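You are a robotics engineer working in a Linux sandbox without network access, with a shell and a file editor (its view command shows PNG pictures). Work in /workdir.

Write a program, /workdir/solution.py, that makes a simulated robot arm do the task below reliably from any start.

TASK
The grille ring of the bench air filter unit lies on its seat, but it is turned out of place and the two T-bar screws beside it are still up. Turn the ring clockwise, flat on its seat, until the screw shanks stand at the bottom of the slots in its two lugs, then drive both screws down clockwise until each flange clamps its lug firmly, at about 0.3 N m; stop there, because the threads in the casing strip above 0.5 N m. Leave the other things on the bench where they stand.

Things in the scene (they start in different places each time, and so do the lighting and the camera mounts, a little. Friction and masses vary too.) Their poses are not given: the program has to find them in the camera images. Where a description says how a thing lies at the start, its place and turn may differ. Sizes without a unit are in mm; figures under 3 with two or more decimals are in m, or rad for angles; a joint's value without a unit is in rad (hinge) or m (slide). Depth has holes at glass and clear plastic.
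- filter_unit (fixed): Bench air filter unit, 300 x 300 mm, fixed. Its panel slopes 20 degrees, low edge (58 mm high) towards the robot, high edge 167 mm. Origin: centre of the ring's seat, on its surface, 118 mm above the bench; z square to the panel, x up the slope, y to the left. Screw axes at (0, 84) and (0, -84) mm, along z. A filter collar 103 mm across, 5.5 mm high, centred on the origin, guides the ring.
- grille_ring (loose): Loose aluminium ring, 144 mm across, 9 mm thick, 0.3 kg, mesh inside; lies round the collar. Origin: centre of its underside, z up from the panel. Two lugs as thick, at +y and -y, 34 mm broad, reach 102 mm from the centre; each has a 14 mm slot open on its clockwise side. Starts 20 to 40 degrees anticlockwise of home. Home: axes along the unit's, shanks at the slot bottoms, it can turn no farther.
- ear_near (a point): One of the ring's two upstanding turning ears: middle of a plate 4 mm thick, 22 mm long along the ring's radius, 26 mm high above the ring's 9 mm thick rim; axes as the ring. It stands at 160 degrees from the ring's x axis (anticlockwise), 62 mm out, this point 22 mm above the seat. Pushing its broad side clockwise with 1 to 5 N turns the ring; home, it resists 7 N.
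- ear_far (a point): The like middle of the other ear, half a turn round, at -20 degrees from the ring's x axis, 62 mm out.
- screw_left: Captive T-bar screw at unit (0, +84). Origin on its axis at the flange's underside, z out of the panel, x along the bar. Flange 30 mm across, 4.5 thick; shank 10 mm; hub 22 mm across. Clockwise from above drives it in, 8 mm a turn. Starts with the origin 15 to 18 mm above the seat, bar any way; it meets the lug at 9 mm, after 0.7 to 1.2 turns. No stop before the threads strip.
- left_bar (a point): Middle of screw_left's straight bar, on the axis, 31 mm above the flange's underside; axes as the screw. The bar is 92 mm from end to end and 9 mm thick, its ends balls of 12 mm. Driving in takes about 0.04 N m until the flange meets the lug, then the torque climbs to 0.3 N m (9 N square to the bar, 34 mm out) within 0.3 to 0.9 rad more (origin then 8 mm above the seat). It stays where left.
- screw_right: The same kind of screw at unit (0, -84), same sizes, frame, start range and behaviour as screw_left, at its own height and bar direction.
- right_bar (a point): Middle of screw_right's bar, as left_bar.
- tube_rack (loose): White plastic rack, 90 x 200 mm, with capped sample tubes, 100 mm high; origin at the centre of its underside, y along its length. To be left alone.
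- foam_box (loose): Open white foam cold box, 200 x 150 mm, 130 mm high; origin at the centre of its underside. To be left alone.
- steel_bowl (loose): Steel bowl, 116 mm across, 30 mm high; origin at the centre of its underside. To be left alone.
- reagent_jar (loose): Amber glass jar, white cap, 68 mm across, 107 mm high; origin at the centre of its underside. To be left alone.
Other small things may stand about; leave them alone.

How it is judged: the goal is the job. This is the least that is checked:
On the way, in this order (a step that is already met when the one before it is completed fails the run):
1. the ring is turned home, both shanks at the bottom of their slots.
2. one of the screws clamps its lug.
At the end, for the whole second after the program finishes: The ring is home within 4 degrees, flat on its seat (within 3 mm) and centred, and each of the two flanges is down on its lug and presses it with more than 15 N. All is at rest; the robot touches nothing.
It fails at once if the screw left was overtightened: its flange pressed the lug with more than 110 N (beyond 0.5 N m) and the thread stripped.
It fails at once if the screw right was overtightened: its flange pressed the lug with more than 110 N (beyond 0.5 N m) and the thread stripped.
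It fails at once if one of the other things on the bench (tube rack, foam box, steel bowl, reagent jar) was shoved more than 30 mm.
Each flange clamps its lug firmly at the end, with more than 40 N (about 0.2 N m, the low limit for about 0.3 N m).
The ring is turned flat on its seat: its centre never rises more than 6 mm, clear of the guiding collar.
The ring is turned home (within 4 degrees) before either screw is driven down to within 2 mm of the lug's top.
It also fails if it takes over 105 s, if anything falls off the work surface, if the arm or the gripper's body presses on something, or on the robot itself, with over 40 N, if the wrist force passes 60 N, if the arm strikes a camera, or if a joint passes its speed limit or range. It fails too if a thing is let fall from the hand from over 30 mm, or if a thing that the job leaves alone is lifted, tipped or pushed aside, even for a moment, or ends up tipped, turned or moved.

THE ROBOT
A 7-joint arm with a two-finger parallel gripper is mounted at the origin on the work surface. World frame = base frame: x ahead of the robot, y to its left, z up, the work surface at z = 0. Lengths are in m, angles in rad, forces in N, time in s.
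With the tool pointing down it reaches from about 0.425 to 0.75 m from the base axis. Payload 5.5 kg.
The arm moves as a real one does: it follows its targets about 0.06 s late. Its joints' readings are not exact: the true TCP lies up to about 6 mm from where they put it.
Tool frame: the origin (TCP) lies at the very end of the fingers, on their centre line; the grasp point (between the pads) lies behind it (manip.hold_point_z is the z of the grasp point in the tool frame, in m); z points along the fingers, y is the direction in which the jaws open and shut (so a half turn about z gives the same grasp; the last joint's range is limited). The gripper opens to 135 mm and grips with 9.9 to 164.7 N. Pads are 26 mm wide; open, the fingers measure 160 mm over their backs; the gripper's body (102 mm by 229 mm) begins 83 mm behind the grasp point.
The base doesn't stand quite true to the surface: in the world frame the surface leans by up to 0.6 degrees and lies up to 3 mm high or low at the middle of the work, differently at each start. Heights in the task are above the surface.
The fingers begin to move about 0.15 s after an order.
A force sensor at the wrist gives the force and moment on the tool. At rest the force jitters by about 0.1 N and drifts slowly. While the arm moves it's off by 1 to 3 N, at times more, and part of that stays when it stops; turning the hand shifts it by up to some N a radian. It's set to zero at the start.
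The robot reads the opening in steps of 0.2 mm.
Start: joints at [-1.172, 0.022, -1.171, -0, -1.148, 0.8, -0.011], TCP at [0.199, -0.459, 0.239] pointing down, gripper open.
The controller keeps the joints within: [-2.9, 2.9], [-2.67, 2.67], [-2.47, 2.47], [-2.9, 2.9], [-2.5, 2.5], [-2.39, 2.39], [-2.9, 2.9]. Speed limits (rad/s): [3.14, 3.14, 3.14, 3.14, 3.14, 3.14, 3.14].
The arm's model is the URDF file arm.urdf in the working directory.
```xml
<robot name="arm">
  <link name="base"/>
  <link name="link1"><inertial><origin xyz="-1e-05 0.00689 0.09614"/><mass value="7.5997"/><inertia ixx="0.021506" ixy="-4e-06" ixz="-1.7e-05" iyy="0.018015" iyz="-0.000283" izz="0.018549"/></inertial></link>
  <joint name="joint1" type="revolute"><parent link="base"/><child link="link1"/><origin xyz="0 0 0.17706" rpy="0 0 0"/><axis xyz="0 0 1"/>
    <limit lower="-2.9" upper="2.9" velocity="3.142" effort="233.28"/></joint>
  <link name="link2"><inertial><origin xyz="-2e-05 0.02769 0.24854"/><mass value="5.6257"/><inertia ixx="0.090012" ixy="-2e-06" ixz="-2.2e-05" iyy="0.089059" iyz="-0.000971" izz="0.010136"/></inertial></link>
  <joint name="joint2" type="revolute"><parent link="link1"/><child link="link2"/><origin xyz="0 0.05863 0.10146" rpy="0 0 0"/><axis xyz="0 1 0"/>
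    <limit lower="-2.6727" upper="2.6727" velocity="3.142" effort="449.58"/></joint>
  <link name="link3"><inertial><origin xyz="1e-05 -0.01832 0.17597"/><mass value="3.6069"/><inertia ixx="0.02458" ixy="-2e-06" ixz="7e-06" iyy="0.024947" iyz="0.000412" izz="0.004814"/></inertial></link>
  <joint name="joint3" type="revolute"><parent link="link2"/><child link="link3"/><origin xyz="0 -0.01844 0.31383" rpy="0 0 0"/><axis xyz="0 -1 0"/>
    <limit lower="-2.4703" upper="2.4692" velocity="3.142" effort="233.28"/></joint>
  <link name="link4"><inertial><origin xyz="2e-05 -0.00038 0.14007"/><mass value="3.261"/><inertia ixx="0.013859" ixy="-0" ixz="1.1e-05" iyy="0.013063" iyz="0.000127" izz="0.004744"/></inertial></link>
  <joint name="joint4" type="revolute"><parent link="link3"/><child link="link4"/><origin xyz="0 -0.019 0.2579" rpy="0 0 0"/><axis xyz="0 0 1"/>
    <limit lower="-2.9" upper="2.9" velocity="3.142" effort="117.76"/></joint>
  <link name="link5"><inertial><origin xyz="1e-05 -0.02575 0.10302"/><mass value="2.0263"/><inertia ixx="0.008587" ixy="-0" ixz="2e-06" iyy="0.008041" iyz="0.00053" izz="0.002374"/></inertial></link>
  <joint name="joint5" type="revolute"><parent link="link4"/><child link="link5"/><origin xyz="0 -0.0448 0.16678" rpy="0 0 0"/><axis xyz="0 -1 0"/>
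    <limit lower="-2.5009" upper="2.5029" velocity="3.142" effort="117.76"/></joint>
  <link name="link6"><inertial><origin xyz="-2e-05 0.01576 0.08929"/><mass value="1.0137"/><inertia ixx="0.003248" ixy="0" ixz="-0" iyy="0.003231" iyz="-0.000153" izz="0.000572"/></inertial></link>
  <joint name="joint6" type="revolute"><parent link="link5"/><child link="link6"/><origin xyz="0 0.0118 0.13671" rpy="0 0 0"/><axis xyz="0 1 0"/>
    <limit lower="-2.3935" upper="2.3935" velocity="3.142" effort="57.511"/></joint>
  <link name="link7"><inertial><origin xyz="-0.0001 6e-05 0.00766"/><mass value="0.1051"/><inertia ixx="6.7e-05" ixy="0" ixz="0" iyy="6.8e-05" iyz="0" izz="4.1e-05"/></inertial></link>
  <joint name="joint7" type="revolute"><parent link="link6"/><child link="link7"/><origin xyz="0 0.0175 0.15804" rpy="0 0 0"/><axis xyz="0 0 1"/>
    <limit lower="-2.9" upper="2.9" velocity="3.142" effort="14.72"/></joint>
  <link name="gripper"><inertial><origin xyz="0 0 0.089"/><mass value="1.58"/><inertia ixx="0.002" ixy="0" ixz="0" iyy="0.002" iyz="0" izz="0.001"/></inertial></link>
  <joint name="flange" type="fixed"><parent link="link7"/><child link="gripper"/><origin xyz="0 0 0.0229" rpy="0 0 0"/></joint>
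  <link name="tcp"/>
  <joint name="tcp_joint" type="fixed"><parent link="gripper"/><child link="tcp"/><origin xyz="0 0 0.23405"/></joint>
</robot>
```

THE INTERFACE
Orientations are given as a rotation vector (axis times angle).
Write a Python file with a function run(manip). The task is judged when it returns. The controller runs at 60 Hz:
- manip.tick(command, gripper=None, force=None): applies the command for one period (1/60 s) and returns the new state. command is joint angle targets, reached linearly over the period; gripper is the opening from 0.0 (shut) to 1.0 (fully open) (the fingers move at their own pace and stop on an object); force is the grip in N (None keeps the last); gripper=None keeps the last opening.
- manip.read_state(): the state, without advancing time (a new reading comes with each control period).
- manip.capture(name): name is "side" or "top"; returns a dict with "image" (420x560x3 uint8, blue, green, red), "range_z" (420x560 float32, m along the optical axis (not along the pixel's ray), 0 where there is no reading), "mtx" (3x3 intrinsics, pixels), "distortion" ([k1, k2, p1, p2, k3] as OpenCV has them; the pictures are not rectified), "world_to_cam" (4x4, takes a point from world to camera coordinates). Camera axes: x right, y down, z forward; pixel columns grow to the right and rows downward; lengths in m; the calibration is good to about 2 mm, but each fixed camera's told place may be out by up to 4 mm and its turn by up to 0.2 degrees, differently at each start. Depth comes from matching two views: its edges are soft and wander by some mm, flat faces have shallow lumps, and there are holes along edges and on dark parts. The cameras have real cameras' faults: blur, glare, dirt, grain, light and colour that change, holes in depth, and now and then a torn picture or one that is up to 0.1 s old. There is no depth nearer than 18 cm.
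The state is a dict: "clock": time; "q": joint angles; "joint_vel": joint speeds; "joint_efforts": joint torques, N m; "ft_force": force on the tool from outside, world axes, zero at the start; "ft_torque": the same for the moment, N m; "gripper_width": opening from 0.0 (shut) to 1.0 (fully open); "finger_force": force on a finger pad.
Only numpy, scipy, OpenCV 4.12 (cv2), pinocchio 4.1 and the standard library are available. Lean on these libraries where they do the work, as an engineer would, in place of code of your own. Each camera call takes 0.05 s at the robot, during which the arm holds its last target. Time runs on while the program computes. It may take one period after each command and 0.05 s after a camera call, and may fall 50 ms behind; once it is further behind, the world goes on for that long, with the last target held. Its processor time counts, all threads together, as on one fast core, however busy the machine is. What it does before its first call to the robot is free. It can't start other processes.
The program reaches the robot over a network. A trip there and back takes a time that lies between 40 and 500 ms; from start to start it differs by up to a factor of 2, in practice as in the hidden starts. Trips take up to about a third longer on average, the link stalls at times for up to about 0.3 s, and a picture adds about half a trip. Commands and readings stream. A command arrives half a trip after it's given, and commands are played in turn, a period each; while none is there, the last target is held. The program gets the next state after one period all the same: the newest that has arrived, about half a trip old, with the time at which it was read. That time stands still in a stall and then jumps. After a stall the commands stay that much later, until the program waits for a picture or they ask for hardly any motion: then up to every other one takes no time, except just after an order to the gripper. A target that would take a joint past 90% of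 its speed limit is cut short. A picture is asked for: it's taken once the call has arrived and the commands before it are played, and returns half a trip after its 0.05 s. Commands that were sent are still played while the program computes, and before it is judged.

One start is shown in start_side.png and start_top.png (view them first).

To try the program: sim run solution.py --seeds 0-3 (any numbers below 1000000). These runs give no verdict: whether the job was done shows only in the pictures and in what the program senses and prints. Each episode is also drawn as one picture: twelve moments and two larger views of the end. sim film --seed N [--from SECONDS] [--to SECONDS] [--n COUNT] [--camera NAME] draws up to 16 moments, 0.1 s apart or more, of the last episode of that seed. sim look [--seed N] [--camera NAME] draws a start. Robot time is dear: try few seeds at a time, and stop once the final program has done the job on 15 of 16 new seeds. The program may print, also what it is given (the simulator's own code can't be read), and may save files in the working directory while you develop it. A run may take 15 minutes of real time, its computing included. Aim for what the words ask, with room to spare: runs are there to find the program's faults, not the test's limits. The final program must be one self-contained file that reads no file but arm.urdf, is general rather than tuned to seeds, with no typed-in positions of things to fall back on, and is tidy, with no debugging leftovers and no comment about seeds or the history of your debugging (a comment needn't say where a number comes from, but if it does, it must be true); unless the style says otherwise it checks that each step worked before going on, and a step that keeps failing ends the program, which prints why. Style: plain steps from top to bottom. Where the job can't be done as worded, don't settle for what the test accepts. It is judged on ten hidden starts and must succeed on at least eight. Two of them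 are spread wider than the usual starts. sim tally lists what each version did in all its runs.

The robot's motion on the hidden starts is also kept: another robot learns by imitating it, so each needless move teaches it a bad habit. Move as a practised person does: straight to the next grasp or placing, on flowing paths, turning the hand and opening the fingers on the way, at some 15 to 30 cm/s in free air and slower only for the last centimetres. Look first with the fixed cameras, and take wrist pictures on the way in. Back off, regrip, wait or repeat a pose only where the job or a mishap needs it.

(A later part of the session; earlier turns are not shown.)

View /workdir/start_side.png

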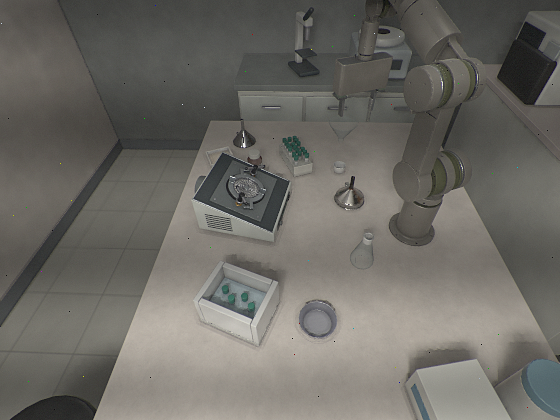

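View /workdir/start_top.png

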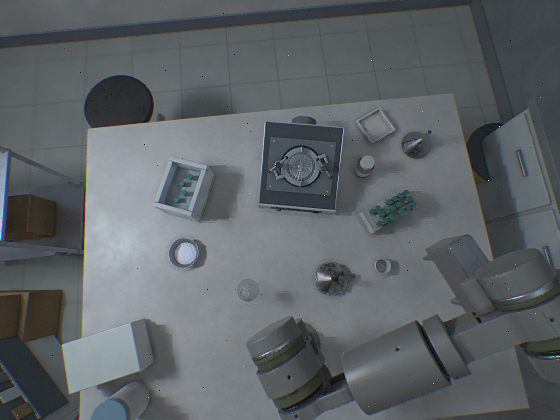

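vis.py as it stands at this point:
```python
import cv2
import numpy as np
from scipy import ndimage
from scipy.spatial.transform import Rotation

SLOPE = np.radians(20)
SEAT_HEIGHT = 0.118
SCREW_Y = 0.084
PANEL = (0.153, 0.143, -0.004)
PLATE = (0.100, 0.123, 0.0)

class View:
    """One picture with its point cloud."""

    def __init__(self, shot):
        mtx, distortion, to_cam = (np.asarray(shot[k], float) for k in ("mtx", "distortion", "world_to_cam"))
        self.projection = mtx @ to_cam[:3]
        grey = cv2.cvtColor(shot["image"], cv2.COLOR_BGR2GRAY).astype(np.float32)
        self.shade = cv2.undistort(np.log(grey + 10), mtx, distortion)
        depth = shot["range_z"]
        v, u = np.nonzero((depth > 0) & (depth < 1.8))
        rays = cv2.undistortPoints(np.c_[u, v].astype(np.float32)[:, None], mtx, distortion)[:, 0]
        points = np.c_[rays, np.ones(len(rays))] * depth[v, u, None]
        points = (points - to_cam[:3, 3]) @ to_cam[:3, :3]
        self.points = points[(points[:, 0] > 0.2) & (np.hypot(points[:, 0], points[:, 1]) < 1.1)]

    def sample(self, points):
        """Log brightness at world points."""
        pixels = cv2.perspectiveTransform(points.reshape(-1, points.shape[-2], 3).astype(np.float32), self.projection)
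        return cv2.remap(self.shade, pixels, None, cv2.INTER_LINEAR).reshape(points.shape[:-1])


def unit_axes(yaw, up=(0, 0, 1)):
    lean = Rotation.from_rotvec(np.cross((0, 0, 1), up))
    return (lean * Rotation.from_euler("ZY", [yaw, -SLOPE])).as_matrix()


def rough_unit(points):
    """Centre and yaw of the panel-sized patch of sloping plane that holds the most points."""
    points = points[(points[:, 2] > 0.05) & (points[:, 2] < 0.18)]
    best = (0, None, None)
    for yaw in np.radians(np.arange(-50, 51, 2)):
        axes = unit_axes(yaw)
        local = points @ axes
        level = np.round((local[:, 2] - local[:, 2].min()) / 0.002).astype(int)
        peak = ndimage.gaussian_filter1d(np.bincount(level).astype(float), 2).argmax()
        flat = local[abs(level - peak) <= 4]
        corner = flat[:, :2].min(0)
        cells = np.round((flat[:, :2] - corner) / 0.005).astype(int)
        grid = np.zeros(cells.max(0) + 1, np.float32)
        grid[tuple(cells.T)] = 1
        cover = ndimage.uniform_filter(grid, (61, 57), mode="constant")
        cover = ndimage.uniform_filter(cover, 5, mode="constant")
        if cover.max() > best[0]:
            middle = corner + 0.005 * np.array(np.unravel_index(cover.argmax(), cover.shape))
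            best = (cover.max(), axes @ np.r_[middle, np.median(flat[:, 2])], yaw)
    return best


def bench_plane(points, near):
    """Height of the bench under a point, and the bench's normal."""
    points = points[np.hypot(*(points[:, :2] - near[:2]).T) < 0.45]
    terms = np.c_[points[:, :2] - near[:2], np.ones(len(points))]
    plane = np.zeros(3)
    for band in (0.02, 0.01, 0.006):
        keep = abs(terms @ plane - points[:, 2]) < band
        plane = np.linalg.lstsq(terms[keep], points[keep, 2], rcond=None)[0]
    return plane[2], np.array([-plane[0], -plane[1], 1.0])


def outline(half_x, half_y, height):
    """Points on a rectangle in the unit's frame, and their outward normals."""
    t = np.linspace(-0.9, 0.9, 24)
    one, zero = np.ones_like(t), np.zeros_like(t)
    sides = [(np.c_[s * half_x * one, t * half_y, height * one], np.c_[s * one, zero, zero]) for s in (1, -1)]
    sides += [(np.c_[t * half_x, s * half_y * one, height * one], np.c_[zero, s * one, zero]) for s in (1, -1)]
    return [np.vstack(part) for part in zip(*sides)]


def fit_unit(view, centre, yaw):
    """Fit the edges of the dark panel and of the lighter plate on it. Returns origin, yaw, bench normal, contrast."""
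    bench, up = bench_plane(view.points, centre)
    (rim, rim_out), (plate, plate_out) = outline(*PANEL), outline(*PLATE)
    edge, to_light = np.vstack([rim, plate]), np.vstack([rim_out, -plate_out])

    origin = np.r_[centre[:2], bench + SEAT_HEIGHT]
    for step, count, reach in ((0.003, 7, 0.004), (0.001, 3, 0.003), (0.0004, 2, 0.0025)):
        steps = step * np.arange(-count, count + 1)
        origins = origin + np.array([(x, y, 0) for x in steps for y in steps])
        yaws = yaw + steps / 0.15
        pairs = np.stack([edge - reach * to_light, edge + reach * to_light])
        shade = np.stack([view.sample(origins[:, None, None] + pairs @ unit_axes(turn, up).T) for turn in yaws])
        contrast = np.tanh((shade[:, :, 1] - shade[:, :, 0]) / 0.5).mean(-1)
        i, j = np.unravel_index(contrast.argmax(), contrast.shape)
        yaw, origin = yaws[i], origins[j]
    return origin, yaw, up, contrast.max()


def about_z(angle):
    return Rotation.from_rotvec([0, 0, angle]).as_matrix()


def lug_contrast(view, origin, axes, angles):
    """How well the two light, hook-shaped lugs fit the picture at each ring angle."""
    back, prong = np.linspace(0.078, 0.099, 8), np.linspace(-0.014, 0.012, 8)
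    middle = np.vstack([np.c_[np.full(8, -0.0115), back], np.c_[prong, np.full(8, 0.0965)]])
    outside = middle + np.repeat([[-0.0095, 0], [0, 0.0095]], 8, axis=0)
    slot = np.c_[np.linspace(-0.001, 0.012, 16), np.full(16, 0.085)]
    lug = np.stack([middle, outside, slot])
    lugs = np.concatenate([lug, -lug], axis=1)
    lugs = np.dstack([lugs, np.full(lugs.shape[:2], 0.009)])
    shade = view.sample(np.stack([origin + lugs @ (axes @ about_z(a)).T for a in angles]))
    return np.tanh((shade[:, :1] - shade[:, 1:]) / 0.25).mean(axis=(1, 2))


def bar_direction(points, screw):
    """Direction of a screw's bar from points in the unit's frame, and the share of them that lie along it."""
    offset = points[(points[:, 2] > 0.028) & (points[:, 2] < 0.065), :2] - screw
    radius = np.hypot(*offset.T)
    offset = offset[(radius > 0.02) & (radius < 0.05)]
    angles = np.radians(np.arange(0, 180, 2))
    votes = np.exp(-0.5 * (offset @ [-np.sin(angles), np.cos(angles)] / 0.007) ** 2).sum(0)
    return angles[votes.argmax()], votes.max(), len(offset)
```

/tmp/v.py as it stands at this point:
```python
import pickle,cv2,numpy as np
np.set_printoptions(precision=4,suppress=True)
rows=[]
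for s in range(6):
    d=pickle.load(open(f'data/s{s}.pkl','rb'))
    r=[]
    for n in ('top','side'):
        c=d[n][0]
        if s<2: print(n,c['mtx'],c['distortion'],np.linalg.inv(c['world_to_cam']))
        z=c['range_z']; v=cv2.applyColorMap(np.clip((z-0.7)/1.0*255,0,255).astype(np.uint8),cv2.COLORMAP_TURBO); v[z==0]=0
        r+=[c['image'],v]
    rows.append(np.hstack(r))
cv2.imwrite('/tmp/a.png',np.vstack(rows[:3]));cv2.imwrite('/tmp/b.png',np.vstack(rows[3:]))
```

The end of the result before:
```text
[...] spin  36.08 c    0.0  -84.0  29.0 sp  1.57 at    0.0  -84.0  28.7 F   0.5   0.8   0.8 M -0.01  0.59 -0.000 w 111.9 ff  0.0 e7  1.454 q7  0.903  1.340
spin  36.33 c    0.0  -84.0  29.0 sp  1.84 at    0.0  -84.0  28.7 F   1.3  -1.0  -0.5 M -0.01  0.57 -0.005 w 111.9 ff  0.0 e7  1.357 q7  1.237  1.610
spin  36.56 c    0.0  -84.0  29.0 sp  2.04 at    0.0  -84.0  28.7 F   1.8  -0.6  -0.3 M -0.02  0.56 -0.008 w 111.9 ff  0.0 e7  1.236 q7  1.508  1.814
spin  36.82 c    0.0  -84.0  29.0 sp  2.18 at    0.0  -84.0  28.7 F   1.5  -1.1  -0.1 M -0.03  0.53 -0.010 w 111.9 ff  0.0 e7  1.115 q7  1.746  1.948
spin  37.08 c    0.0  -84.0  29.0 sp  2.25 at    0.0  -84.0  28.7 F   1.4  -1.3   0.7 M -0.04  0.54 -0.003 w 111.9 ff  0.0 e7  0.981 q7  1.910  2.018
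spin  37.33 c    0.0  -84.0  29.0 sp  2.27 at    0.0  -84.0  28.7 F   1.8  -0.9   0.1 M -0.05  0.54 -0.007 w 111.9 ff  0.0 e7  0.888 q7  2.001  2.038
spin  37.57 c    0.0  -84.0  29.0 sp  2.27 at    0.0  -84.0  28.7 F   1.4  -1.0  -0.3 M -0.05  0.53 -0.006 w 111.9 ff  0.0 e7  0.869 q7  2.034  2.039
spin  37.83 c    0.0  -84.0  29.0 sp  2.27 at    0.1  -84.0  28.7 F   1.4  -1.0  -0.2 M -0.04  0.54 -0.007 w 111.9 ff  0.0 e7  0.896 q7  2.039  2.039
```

```bash
cd /workdir; cat > solution.py <<'E'
"""Turn the grille ring of the air filter unit home, then tighten its two T-bar screws.

The fixed cameras find the unit, the ring's angle and the bars. The fingers straddle the near ear and push
it round to the stop. Each screw is held by its hub and turned with the last joint, while the hand yields
to sideways forces so that the wrist's moment about the tool axis is the screw's torque.

Hand poses are (x, y, z, tilt_x, tilt_y, spin) in the unit's frame. Spin is clockwise seen from above; at
zero the jaws open along the unit's y axis. Ring and bar angles are anticlockwise. Units: m, rad, N, s.
"""
from collections import deque, namedtuple

import cv2
import numpy as np
import pinocchio as pin
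from scipy import ndimage
from scipy.spatial.transform import Rotation

# The unit
SLOPE = np.radians(20)
SEAT_HEIGHT = 0.118
PANEL = (0.153, 0.143, -0.004)      # half sizes and height of the dark panel, measured in pictures
PLATE = (0.100, 0.123, 0.0)         # the same for the lighter plate round the seat
SCREWS = {"right": np.array([0, -0.084]), "left": np.array([0, 0.084])}
EAR_ANGLE = np.radians(160)
EAR_THICKNESS = 0.004
PITCH = 0.008 / (2 * np.pi)         # per radian

# The robot
DT = 1 / 60
FULL_OPENING = 0.135
FINGER_LEVER = 0.25                 # from the force sensor to the pads
WRIST_RANGE = 2.86
TRAVEL_SPEED, SPIN_SPEED = 0.29, 2.4    # peaks in free air
BUMP_FORCE = 35.0
HOVER = 0.080                       # fingertips above the seat, clear of the screws
UP = np.array([0, 0, 1.0, 0, 0, 0])
SPIN = np.array([0, 0, 0, 0, 0, 1.0])

# Pushing the ring
EAR_RADIUS, EAR_LEVEL = 0.064, 0.022    # path of the fingertips
EAR_OPENING, PUSH_OPENING = 0.032, 0.010
STOP_FORCE = 8.0
STOP_WINDOW = 0.014                 # how far the felt stop may lie from the seen one
HOME_TOLERANCE = np.radians(3.5)

# Driving a screw
HUB_LEVEL = 0.033                   # fingertips between flange and bar
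HUB_OPENING, CLEAR_OPENING = 0.048, 0.112
LIGHT_GRIP, FIRM_GRIP = 10.0, 20.0
TORQUE = 0.30
STIFFEST = 1.0                      # N m per radian; no clamp builds up faster
FREE_TURN, MOST_TURN = 3.6, 11.0    # a screw clamps between these
YIELD = np.array([3e-4, 3e-4, 6e-5])    # m/s per N

TRIES = 3

Unit = namedtuple("Unit", "origin axes")
Scene = namedtuple("Scene", "unit seen_by ring bars")


class Failure(Exception):
    """A step cannot be completed."""


# ---------------------------------------------------------------- seeing

class View:
    """One picture: its brightness and its point cloud."""

    def __init__(self, shot):
        mtx, distortion, to_cam = (np.asarray(shot[k], float) for k in ("mtx", "distortion", "world_to_cam"))
        self.projection = mtx @ to_cam[:3]
        grey = cv2.cvtColor(shot["image"], cv2.COLOR_BGR2GRAY).astype(np.float32)
        self.shade = cv2.undistort(np.log(grey + 10), mtx, distortion)
        depth = shot["range_z"]
        v, u = np.nonzero((depth > 0) & (depth < 1.8))
        rays = cv2.undistortPoints(np.c_[u, v].astype(np.float32)[:, None], mtx, distortion)[:, 0]
        points = (np.c_[rays, np.ones(len(rays))] * depth[v, u, None] - to_cam[:3, 3]) @ to_cam[:3, :3]
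        self.points = points[(points[:, 0] > 0.2) & (np.hypot(points[:, 0], points[:, 1]) < 1.1)]

    def sample(self, points):
        """Log brightness at world points."""
        rows = points.reshape(-1, points.shape[-2], 3).astype(np.float32)
        pixels = cv2.perspectiveTransform(rows, self.projection)
        return cv2.remap(self.shade, pixels, None, cv2.INTER_LINEAR).reshape(points.shape[:-1])


def about_z(angle):
    return pin.exp3(np.array([0.0, 0.0, angle]))


def unit_axes(yaw, up=(0, 0, 1)):
    """The unit's axes when it stands at this yaw on a bench with this normal."""
    lean = Rotation.from_rotvec(np.cross((0, 0, 1), up))
    return (lean * Rotation.from_euler("ZY", [yaw, -SLOPE])).as_matrix()


def rough_unit(points):
    """Centre and yaw of the panel-sized patch of sloping plane that the points cover best."""
    points = points[(points[:, 2] > 0.05) & (points[:, 2] < 0.18)]
    candidates = []
    for yaw in np.radians(np.arange(-51, 52, 3)):
        axes = unit_axes(yaw)
        local = points @ axes
        level = np.round((local[:, 2] - local[:, 2].min()) / 0.002).astype(int)
        fullest = ndimage.gaussian_filter1d(np.bincount(level).astype(float), 2).argmax()
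        flat = local[abs(level - fullest) <= 4]
        corner = flat[:, :2].min(0)
        cells = np.round((flat[:, :2] - corner) / 0.005).astype(int)
        grid = np.zeros(cells.max(0) + 1, np.float32)
        grid[tuple(cells.T)] = 1
        cover = ndimage.uniform_filter(ndimage.uniform_filter(grid, (61, 57), mode="constant"), 5)
        middle = corner + 0.005 * np.array(np.unravel_index(cover.argmax(), cover.shape))
        candidates.append((cover.max(), axes @ np.r_[middle, np.median(flat[:, 2])], yaw))
    return max(candidates, key=lambda candidate: candidate[0])[1:]


def bench_plane(points, near):
    """Height of the bench under a point, and the bench's normal."""
    points = points[np.hypot(*(points[:, :2] - near[:2]).T) < 0.45]
    terms = np.c_[points[:, :2] - near[:2], np.ones(len(points))]
    plane = np.zeros(3)
    for band in (0.02, 0.01, 0.006):
        keep = abs(terms @ plane - points[:, 2]) < band
        plane = np.linalg.lstsq(terms[keep], points[keep, 2], rcond=None)[0]
    return plane[2], np.array([-plane[0], -plane[1], 1.0])


def outline(half_x, half_y, height):
    """Points along a rectangle in the unit's frame, and their outward normals."""
    normals = np.repeat([[1.0, 0, 0], [-1, 0, 0], [0, 1, 0], [0, -1, 0]], 20, axis=0)
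    along = np.tile(np.linspace(-0.9, 0.9, 20), 4)[:, None] * np.cross(normals, (0, 0, 1))
    return (normals + along) * (half_x, half_y, 0) + (0, 0, height), normals


def fit_unit(view, centre, yaw):
    """Fit the edges of the panel and of the plate. Returns origin, yaw, bench normal and edge contrast."""
    bench, up = bench_plane(view.points, centre)
    (panel, panel_out), (plate, plate_out) = outline(*PANEL), outline(*PLATE)
    edge, to_light = np.vstack([panel, plate]), np.vstack([panel_out, -plate_out])
    origin = np.r_[centre[:2], bench + SEAT_HEIGHT]
    for step, count, reach in ((0.003, 7, 0.004), (0.001, 3, 0.003), (0.0004, 2, 0.0025)):
        steps = step * np.arange(-count, count + 1)
        origins = origin + np.array([(x, y, 0) for x in steps for y in steps])
        yaws = yaw + steps / PANEL[0]
        pairs = np.stack([edge - reach * to_light, edge + reach * to_light])
        shade = np.stack([view.sample(origins[:, None, None] + pairs @ unit_axes(a, up).T) for a in yaws])
        contrast = np.tanh((shade[:, :, 1] - shade[:, :, 0]) / 0.5).mean(-1)
        i, j = np.unravel_index(contrast.argmax(), contrast.shape)
        yaw, origin = yaws[i], origins[j]
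    return origin, yaw, up, contrast.max()


def ring_angle(views, units, sides):
    """The ring's angle from its light, hook-shaped lugs (side +1: left, -1: right), and their contrast."""
    back = np.c_[np.full(8, -0.0115), np.linspace(0.078, 0.099, 8)]
    prong = np.c_[np.linspace(-0.014, 0.012, 8), np.full(8, 0.0965)]
    outside = np.vstack([back - (0.0095, 0), prong + (0, 0.0095)])
    slot = np.c_[np.linspace(-0.001, 0.012, 16), np.full(16, 0.085)]
    lug = np.stack([np.vstack([back, prong]), outside, slot])
    lugs = np.concatenate([side * lug for side in sides], axis=1)
    lugs = np.dstack([lugs, np.full(lugs.shape[:2], 0.009)])
    angles = np.radians(np.arange(-6, 60, 0.5))
    contrast = 0
    for view, unit in zip(views, units):
        shade = view.sample(np.stack([unit.origin + lugs @ (unit.axes @ about_z(a)).T for a in angles]))
        contrast += np.tanh((shade[:, :1] - shade[:, 1:]) / 0.25).mean(axis=(1, 2)) / len(views)
    return angles[contrast.argmax()], contrast.max()


def bar_angle(points, screw):
    """Direction of a screw's bar from points in the unit's frame, or None if it does not show clearly."""
    offsets = points[(points[:, 2] > 0.028) & (points[:, 2] < 0.065), :2] - screw
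    radius = np.hypot(*offsets.T)
    offsets = offsets[(radius > 0.02) & (radius < 0.05)]
    angles = np.radians(np.arange(0, 180, 2))
    votes = np.exp(-0.5 * (offsets @ [-np.sin(angles), np.cos(angles)] / 0.007) ** 2).sum(0)
    return angles[votes.argmax()] if votes.max() > max(15, 0.45 * len(offsets)) else None


def look(manip):
    """Find the unit, the ring's angle and the bars with both cameras."""
    for _ in range(2 * TRIES):
        views = [View(manip.capture(name)) for name in ("top", "side")]
        rough = rough_unit(np.vstack([view.points for view in views]))
        origins, yaws, ups, contrasts = map(np.array, zip(*(fit_unit(view, *rough) for view in views)))
        units = [Unit(origin, unit_axes(yaw, up)) for origin, yaw, up in zip(origins, yaws, ups)]
        ring, lug_contrast = ring_angle(views, units, (1, -1))
        points = np.vstack([(view.points - unit.origin) @ unit.axes for view, unit in zip(views, units)])
        bars = {name: bar_angle(points, screw) for name, screw in SCREWS.items()}
        if contrasts.min() < 0.4 or np.linalg.norm(origins[0] - origins[1]) > 0.02 or np.ptp(yaws) > 0.03:
            trouble = "the two cameras do not agree on where the filter unit is"
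        elif lug_contrast < 0.5:
            trouble = "the ring's lugs do not show in the pictures"
        elif None in bars.values():
            trouble = "a screw's bar does not show in the pictures"
        else:
            unit = Unit(origins.mean(0), unit_axes(yaws.mean(), ups.mean(0)))
            return Scene(unit, dict(zip(("top", "side"), units)), ring, bars)
    raise Failure(trouble)


def look_at_left_lug(manip, scene):
    """The ring's angle from the side camera, which sees the left lug while the hand is at the right screw."""
    for _ in range(TRIES):
        angle, contrast = ring_angle([View(manip.capture("side"))], [scene.seen_by["side"]], (1,))
        if contrast > 0.35:
            return angle
    return None


# ---------------------------------------------------------------- moving

class Arm:
    """Streams hand poses given in the unit's frame, and reads the wrist sensor in that frame."""

    DOWN = np.diag([-1.0, 1.0, -1.0])
    MOBILITY = np.array([1, 1, 1, 1, 1, 1, 1e3])    # the last joint takes all the spin

    def __init__(self, manip, model, unit):
        self.manip, self.model, self.data = manip, model, model.createData()
        self.tcp = model.getFrameId("tcp")
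        self.frame = pin.SE3(unit.axes, unit.origin)
        self.state = manip.read_state()
        self.q = np.array(self.state["q"])
        self.pose = self.pose_at(self.q)
        self.readings = deque(maxlen=5)
        self.zero = np.zeros(6)
        self.order = (None, None)

    def placement(self, q):
        pin.framesForwardKinematics(self.model, self.data, q)
        return self.frame.actInv(self.data.oMf[self.tcp])

    def pose_at(self, q):
        hand = self.placement(q)
        axes = hand.rotation @ self.DOWN
        tilt = pin.log3(pin.Quaternion.FromTwoVectors(UP[:3], axes[:, 2]).matrix())
        return np.r_[hand.translation, tilt[:2], -pin.log3(pin.exp3(-tilt) @ axes)[2]]

    def solve(self, pose, q, rounds=3):
        """Joint angles near q that put the hand at the pose."""
        goal = pin.SE3(pin.exp3(np.r_[pose[3:5], 0]) @ about_z(-pose[5]) @ self.DOWN, pose[:3])
        for _ in range(rounds):
            error = pin.log6(self.placement(q).actInv(goal)).vector
            jac = pin.computeFrameJacobian(self.model, self.data, q, self.tcp)
            weighted = jac * self.MOBILITY
            q = q + weighted.T @ np.linalg.solve(weighted @ jac.T + 1e-6 * np.eye(6), error)
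        return q

    def fingers(self, opening, grip=None):
        """Order an opening; it goes out with the next step."""
        self.order = (opening / FULL_OPENING, grip)

    def step(self, pose):
        self.pose = np.array(pose)
        self.q = self.solve(self.pose, self.q)
        before = self.state["clock"]
        self.state = self.manip.tick(self.q, *self.order)
        self.order = (None, None)
        self.fresh = self.state["clock"] > before
        if self.fresh or not self.readings:
            self.readings.append((np.array([self.state["ft_force"], self.state["ft_torque"]]) @ self.frame.rotation).ravel())

    def tare(self):
        self.zero = np.median(self.readings, axis=0)

    @property
    def force(self):
        """Force on the fingers. Its sideways part comes from the moments, which are far steadier."""
        wrench = np.median(self.readings, axis=0) - self.zero
        return np.array([-wrench[4] / FINGER_LEVER, wrench[3] / FINGER_LEVER, wrench[2]])

    @property
    def torque(self):
        """Clockwise torque that the hand exerts."""
        return np.median(self.readings, axis=0)[5] - self.zero[5]

    @property
    def opening(self):
        return self.state["gripper_width"] * FULL_OPENING

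    def glide(self, legs, orders=()):
        """Blend overlapping legs (pose change, start, duration), giving finger orders (time, opening) on the way."""
        start, orders = self.pose, sorted(orders)
        for t in np.arange(DT, max(begin + span for _, begin, span in legs) + DT, DT):
            if orders and t >= orders[0][0]:
                self.fingers(orders.pop(0)[1])
            shares = [np.clip((t - begin) / span, 0, 1) for _, begin, span in legs]
            self.step(start + sum(leg[0] * s * s * (3 - 2 * s) for leg, s in zip(legs, shares)))
            if np.linalg.norm(self.force) > BUMP_FORCE:
                raise Failure("the hand ran into something")

    def hop(self, goal, opening, release=None):
        """Let go and rise if down at the work, cross at hover height, and sink to the goal, in one motion."""
        rise = UP * max(0.0, HOVER - self.pose[2])
        sink = UP * (goal[2] - HOVER)
        cross = goal - self.pose - rise - sink
        span = 1.5 * max(np.linalg.norm(cross[:3]) / TRAVEL_SPEED, abs(cross[5]) / SPIN_SPEED, 0.7)
        begin = 0.7 if rise.any() else 0.0
        orders = [(begin + 0.1, opening)] + ([(0, release)] if release else [])
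        self.glide([(rise, 0.25, 0.65), (cross, begin, span), (sink, begin + span - 0.3, 1.1)], orders)


# ---------------------------------------------------------------- the ring

def ear_pose(ring):
    """The hand astride the near ear when the ring stands at this angle."""
    bearing = EAR_ANGLE + ring
    return np.array([EAR_RADIUS * np.cos(bearing), EAR_RADIUS * np.sin(bearing), EAR_LEVEL, 0, 0, np.pi - bearing])


def push_ring(arm, ring):
    """Push the ear clockwise to the stop. Returns how far the stop lay from where the cameras put it."""
    arm.tare()
    home = -(PUSH_OPENING - EAR_THICKNESS) / 2 / EAR_RADIUS
    angle, speed, opening = ring, 0.0, EAR_OPENING
    while True:
        forward = np.array([np.sin(arm.pose[5]), np.cos(arm.pose[5]), 0])
        if -arm.force @ forward > STOP_FORCE:
            break
        to_go = (angle - home) * EAR_RADIUS
        if to_go < -STOP_WINDOW - 0.004:
            print("the ring's stop was not felt")
            return np.zeros(2)
        speed = min(speed + 0.1 * DT, np.interp(to_go, [0.005, 0.014], [0.006, 0.025]))
        angle -= speed * DT / EAR_RADIUS
        # The jaws narrow as the hand advances, which keeps the leading finger clear of the left screw's bar.
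        if opening > PUSH_OPENING:
            opening = max(PUSH_OPENING, opening - 2 * speed * DT)
            arm.fingers(opening, FIRM_GRIP)
        arm.step(ear_pose(angle))
    miss = (arm.pose_at(np.array(arm.state["q"])) - ear_pose(home))[:3] @ forward
    return miss * forward[:2] if abs(miss) < STOP_WINDOW else np.zeros(2)


# ---------------------------------------------------------------- the screws

def hub_pose(arm, centre, bar):
    """The hand astride a hub, pads along the bar, wound back as far as the last joint allows."""
    pose = np.r_[centre, HUB_LEVEL, 0, 0, arm.pose[5]]
    room = arm.solve(pose, arm.q, rounds=10)[6] + WRIST_RANGE - 0.05
    furthest = pose[5] - room
    pose[5] = furthest + (-bar - furthest) % np.pi
    return pose


def follow_screw(arm, turn):
    """One step holding a hub: turn, sink with the thread, and yield to the force on the fingers."""
    force = arm.force
    give = YIELD * (force - np.clip(force, -1, 1)) * DT * arm.fresh
    arm.step(arm.pose + np.r_[give, 0, 0, 0] + (SPIN - PITCH * UP) * turn)


def grip_hub(arm):
    """Close lightly on the hub, and check by the opening that it is held."""
    arm.fingers(0, LIGHT_GRIP)
    for _ in range(round(2.5 / DT)):
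        follow_screw(arm, 0)
        if arm.state["finger_force"] > 0.7 * LIGHT_GRIP and 0.018 < arm.opening < 0.030:
            return
    raise Failure(f"the fingers closed to {arm.opening * 1000:.0f} mm, which is not a screw's hub")


def turn_stroke(arm, free_turn):
    """Turn clockwise until the torque is reached or the last joint runs out. Returns the angle turned."""
    first, speed, firm = arm.q[6], 0.0, False
    deadline = arm.state["clock"] + 25
    while arm.torque < TORQUE and arm.q[6] < WRIST_RANGE - 0.002:
        if arm.state["clock"] > deadline:
            raise Failure("the screw does not turn")
        # The target leads the joint's last reading by no more than the stiffest clamp would allow,
        # so that the torque cannot overshoot however late the readings come.
        safe = max(arm.state["q"][6], first + free_turn) + (1.15 * TORQUE - arm.torque) / STIFFEST
        braking = np.sqrt(2 * 4.0 * (WRIST_RANGE - arm.q[6]))
        ahead = max(0.0, safe - arm.q[6])
        speed = min(speed + 3.0 * DT, 1.8, braking, ahead / 0.1, np.sqrt(2 * 2.5 * ahead))
        if not firm and arm.q[6] - first > min(2.0, free_turn):
            arm.fingers(0, FIRM_GRIP)
            firm = True
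        follow_screw(arm, speed * DT)
    return arm.q[6] - first


def drive_screw(arm, name):
    """Tighten the screw whose hub lies between the fingers, regripping half a turn back as needed."""
    arm.tare()
    turned = 0.0
    while True:
        grip_hub(arm)
        turned += turn_stroke(arm, max(0.0, FREE_TURN - turned))
        if arm.torque > 0.92 * TORQUE:
            break
        if turned > MOST_TURN:
            raise Failure(f"the {name} screw does not clamp")
        span = 1.5 * np.pi / SPIN_SPEED
        arm.glide([(-np.pi * SPIN, 0.3, span)], [(0, CLEAR_OPENING), (span - 0.2, HUB_OPENING)])
    if turned < FREE_TURN:
        raise Failure(f"the {name} screw jammed before its flange could reach the lug")
    print(f"{name} screw: {arm.torque:.2f} N m after {turned / (2 * np.pi):.2f} turns")


# ---------------------------------------------------------------- the job

def do_job(manip):
    model = pin.buildModelFromUrdf("arm.urdf")

    # 1. Find the unit, the ring and the bars.
    scene = look(manip)
    arm = Arm(manip, model, scene.unit)

    # 2. Push the ring home, go to the right screw, and check the ring from there.
    ring = scene.ring
    for _ in range(TRIES):
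        arm.hop(ear_pose(ring), EAR_OPENING)
        shift = push_ring(arm, ring)
        arm.hop(hub_pose(arm, SCREWS["right"] + shift, scene.bars["right"]), HUB_OPENING, release=0.024)
        ring = look_at_left_lug(manip, scene)
        print(ring, shift)
        if ring is None or abs(ring) < HOME_TOLERANCE:
            break
    else:
        raise Failure(f"the ring sticks {np.degrees(ring):.0f} degrees from home")

    # 3. Tighten the right screw. Where the hand ends up shows how far the cameras and the arm disagree.
    drive_screw(arm, "right")
    shift = arm.pose[:2] - SCREWS["right"]

    # 4. Tighten the left screw.
    arm.hop(hub_pose(arm, SCREWS["left"] + shift, scene.bars["left"]), HUB_OPENING, release=HUB_OPENING)
    drive_screw(arm, "left")

    # 5. Let go and rise clear.
    arm.glide([(UP * (HOVER + 0.02 - arm.pose[2]), 0.25, 0.9)], [(0, HUB_OPENING)])


def run(manip):
    try:
        do_job(manip)
    except Failure as failure:
        print(f"Stopped: {failure}.")
E
cat > devtail.py <<'E'

import pickle, sys, time
_LOG=[]; _SHOTS=[]; _step=Arm.step; _run=run
def _logged(self,pose):
    _step(self,pose); s=self.state
    f=sys._getframe(1)
    if f.f_code.co_name in('follow_screw',): f=f.f_back
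    _LOG.append((f.f_code.co_name[:4],np.r_[s['clock'],self.pose,self.placement(np.array(s['q'])).translation,self.force,self.readings[-1][3:5],self.torque,s['gripper_width']*135,s['finger_force'],self.readings[-1][5],s['q'],self.q]))
Arm.step=_logged
class _M:
    def __init__(s,m): s.m=m; s.tick=m.tick; s.read_state=m.read_state
    def capture(s,n):
        c=s.m.capture(n); _SHOTS.append((n,c)); return c
def run(manip):
    try: _run(_M(manip))
    finally:
        k='%d_%d'%(time.time()%1e5,abs(_SHOTS[0][1]['world_to_cam'][0,3])*1e5)
        pickle.dump(_LOG,open(f'/workdir/data/l{k}.pkl','wb')); pickle.dump(_SHOTS,open(f'/workdir/data/p{k}.pkl','wb')); print('log',k,len(_SHOTS),'shots')
E
cat > /tmp/plot.py <<'E'
import pickle,numpy as np,cv2,sys
ims=[]
for f in sys.argv[1:]:
    L=pickle.load(open(f,'rb')); R=np.array([r for _,r in L]); t=R[:,0]
    W=1900;H=130
    def panel(name,ys,lo,hi,grid):
        im=np.full((H,W,3),255,np.uint8)
        Y=lambda v:(H-1-(np.asarray(v)-lo)/(hi-lo)*(H-1))
        for g in grid: cv2.line(im,(0,int(Y(g))),(W,int(Y(g))),(215,)*3); cv2.putText(im,str(g),(0,int(Y(g))),0,.35,(0,0,0))
        for s in range(0,int(t[-1])+1,2): x=int(s/t[-1]*W); cv2.line(im,(x,0),(x,H),(230,)*3); cv2.putText(im,str(s),(x,H-2),0,.3,(0,0,0))
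        for y,c in zip(ys,[(0,0,220),(0,150,0),(220,0,0),(0,150,200)]): cv2.polylines(im,[np.c_[t/t[-1]*W,Y(y)].astype(np.int32)],False,c)
        cv2.putText(im,name,(40,12),0,.45,(0,0,0)); im[-1]=0; return im
    ims+=[panel('torque '+f,[R[:,15]],-.1,.45,[0,.1,.2,.3,.4]),panel('F xyz',R[:,10:13].T,-30,30,[-20,-10,0,10,20]),panel('q7, vel, width/40',[R[:,32],np.gradient(R[:,32])*60,R[:,16]/40],-3,3.4,[-2,0,2]),panel('x, |y|-84, z-30',[R[:,1]*1e3,abs(R[:,2])*1e3-84,R[:,3]*1e3-30],-10,10,[-5,0,5])]
cv2.imwrite('/tmp/a.png',np.vstack(ims))
E
cat solution.py devtail.py > dev.py; sim run dev.py --seeds 0-1; python3 /tmp/plot.py $(ls -t data/l[0-9]*.pkl | head -2)
```

View /tmp/a.png

```text
seed 0: ran (24.82 s, 0.07 s of it while the program computed)
  peaks (forces smoothed over 0.04 s; joint_speed as a share of its limit): {'wrist_N': 21.29, 'joint_speed': 0.75}
  printed:
    0.061086523819801536 [-0.00082918 -0.00192098]
    0.061086523819801536 [0.0003807  0.00080533]
    0.061086523819801536 [0.00036583 0.00076151]
    Stopped: the ring sticks 4 degrees from home.
    log 23660_1581 5 shots
seed 1: ran (24.01 s, 0.07 s of it while the program computed)
  peaks (forces smoothed over 0.04 s; joint_speed as a share of its limit): {'wrist_N': 23.01, 'joint_speed': 0.33}
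  printed:
    -0.10471975511965978 [0.00060536 0.00122766]
    -0.10471975511965978 [0.00363008 0.00589826]
    -0.10471975511965978 [0.00362067 0.00586243]
    Stopped: the ring sticks -6 degrees from home.
    log 23658_3717 5 shots
seed 0 drawn, picture: /workdir/pics/film_9_0.png
seed 1 drawn, picture: /workdir/pics/film_9_1.png
2 run
```

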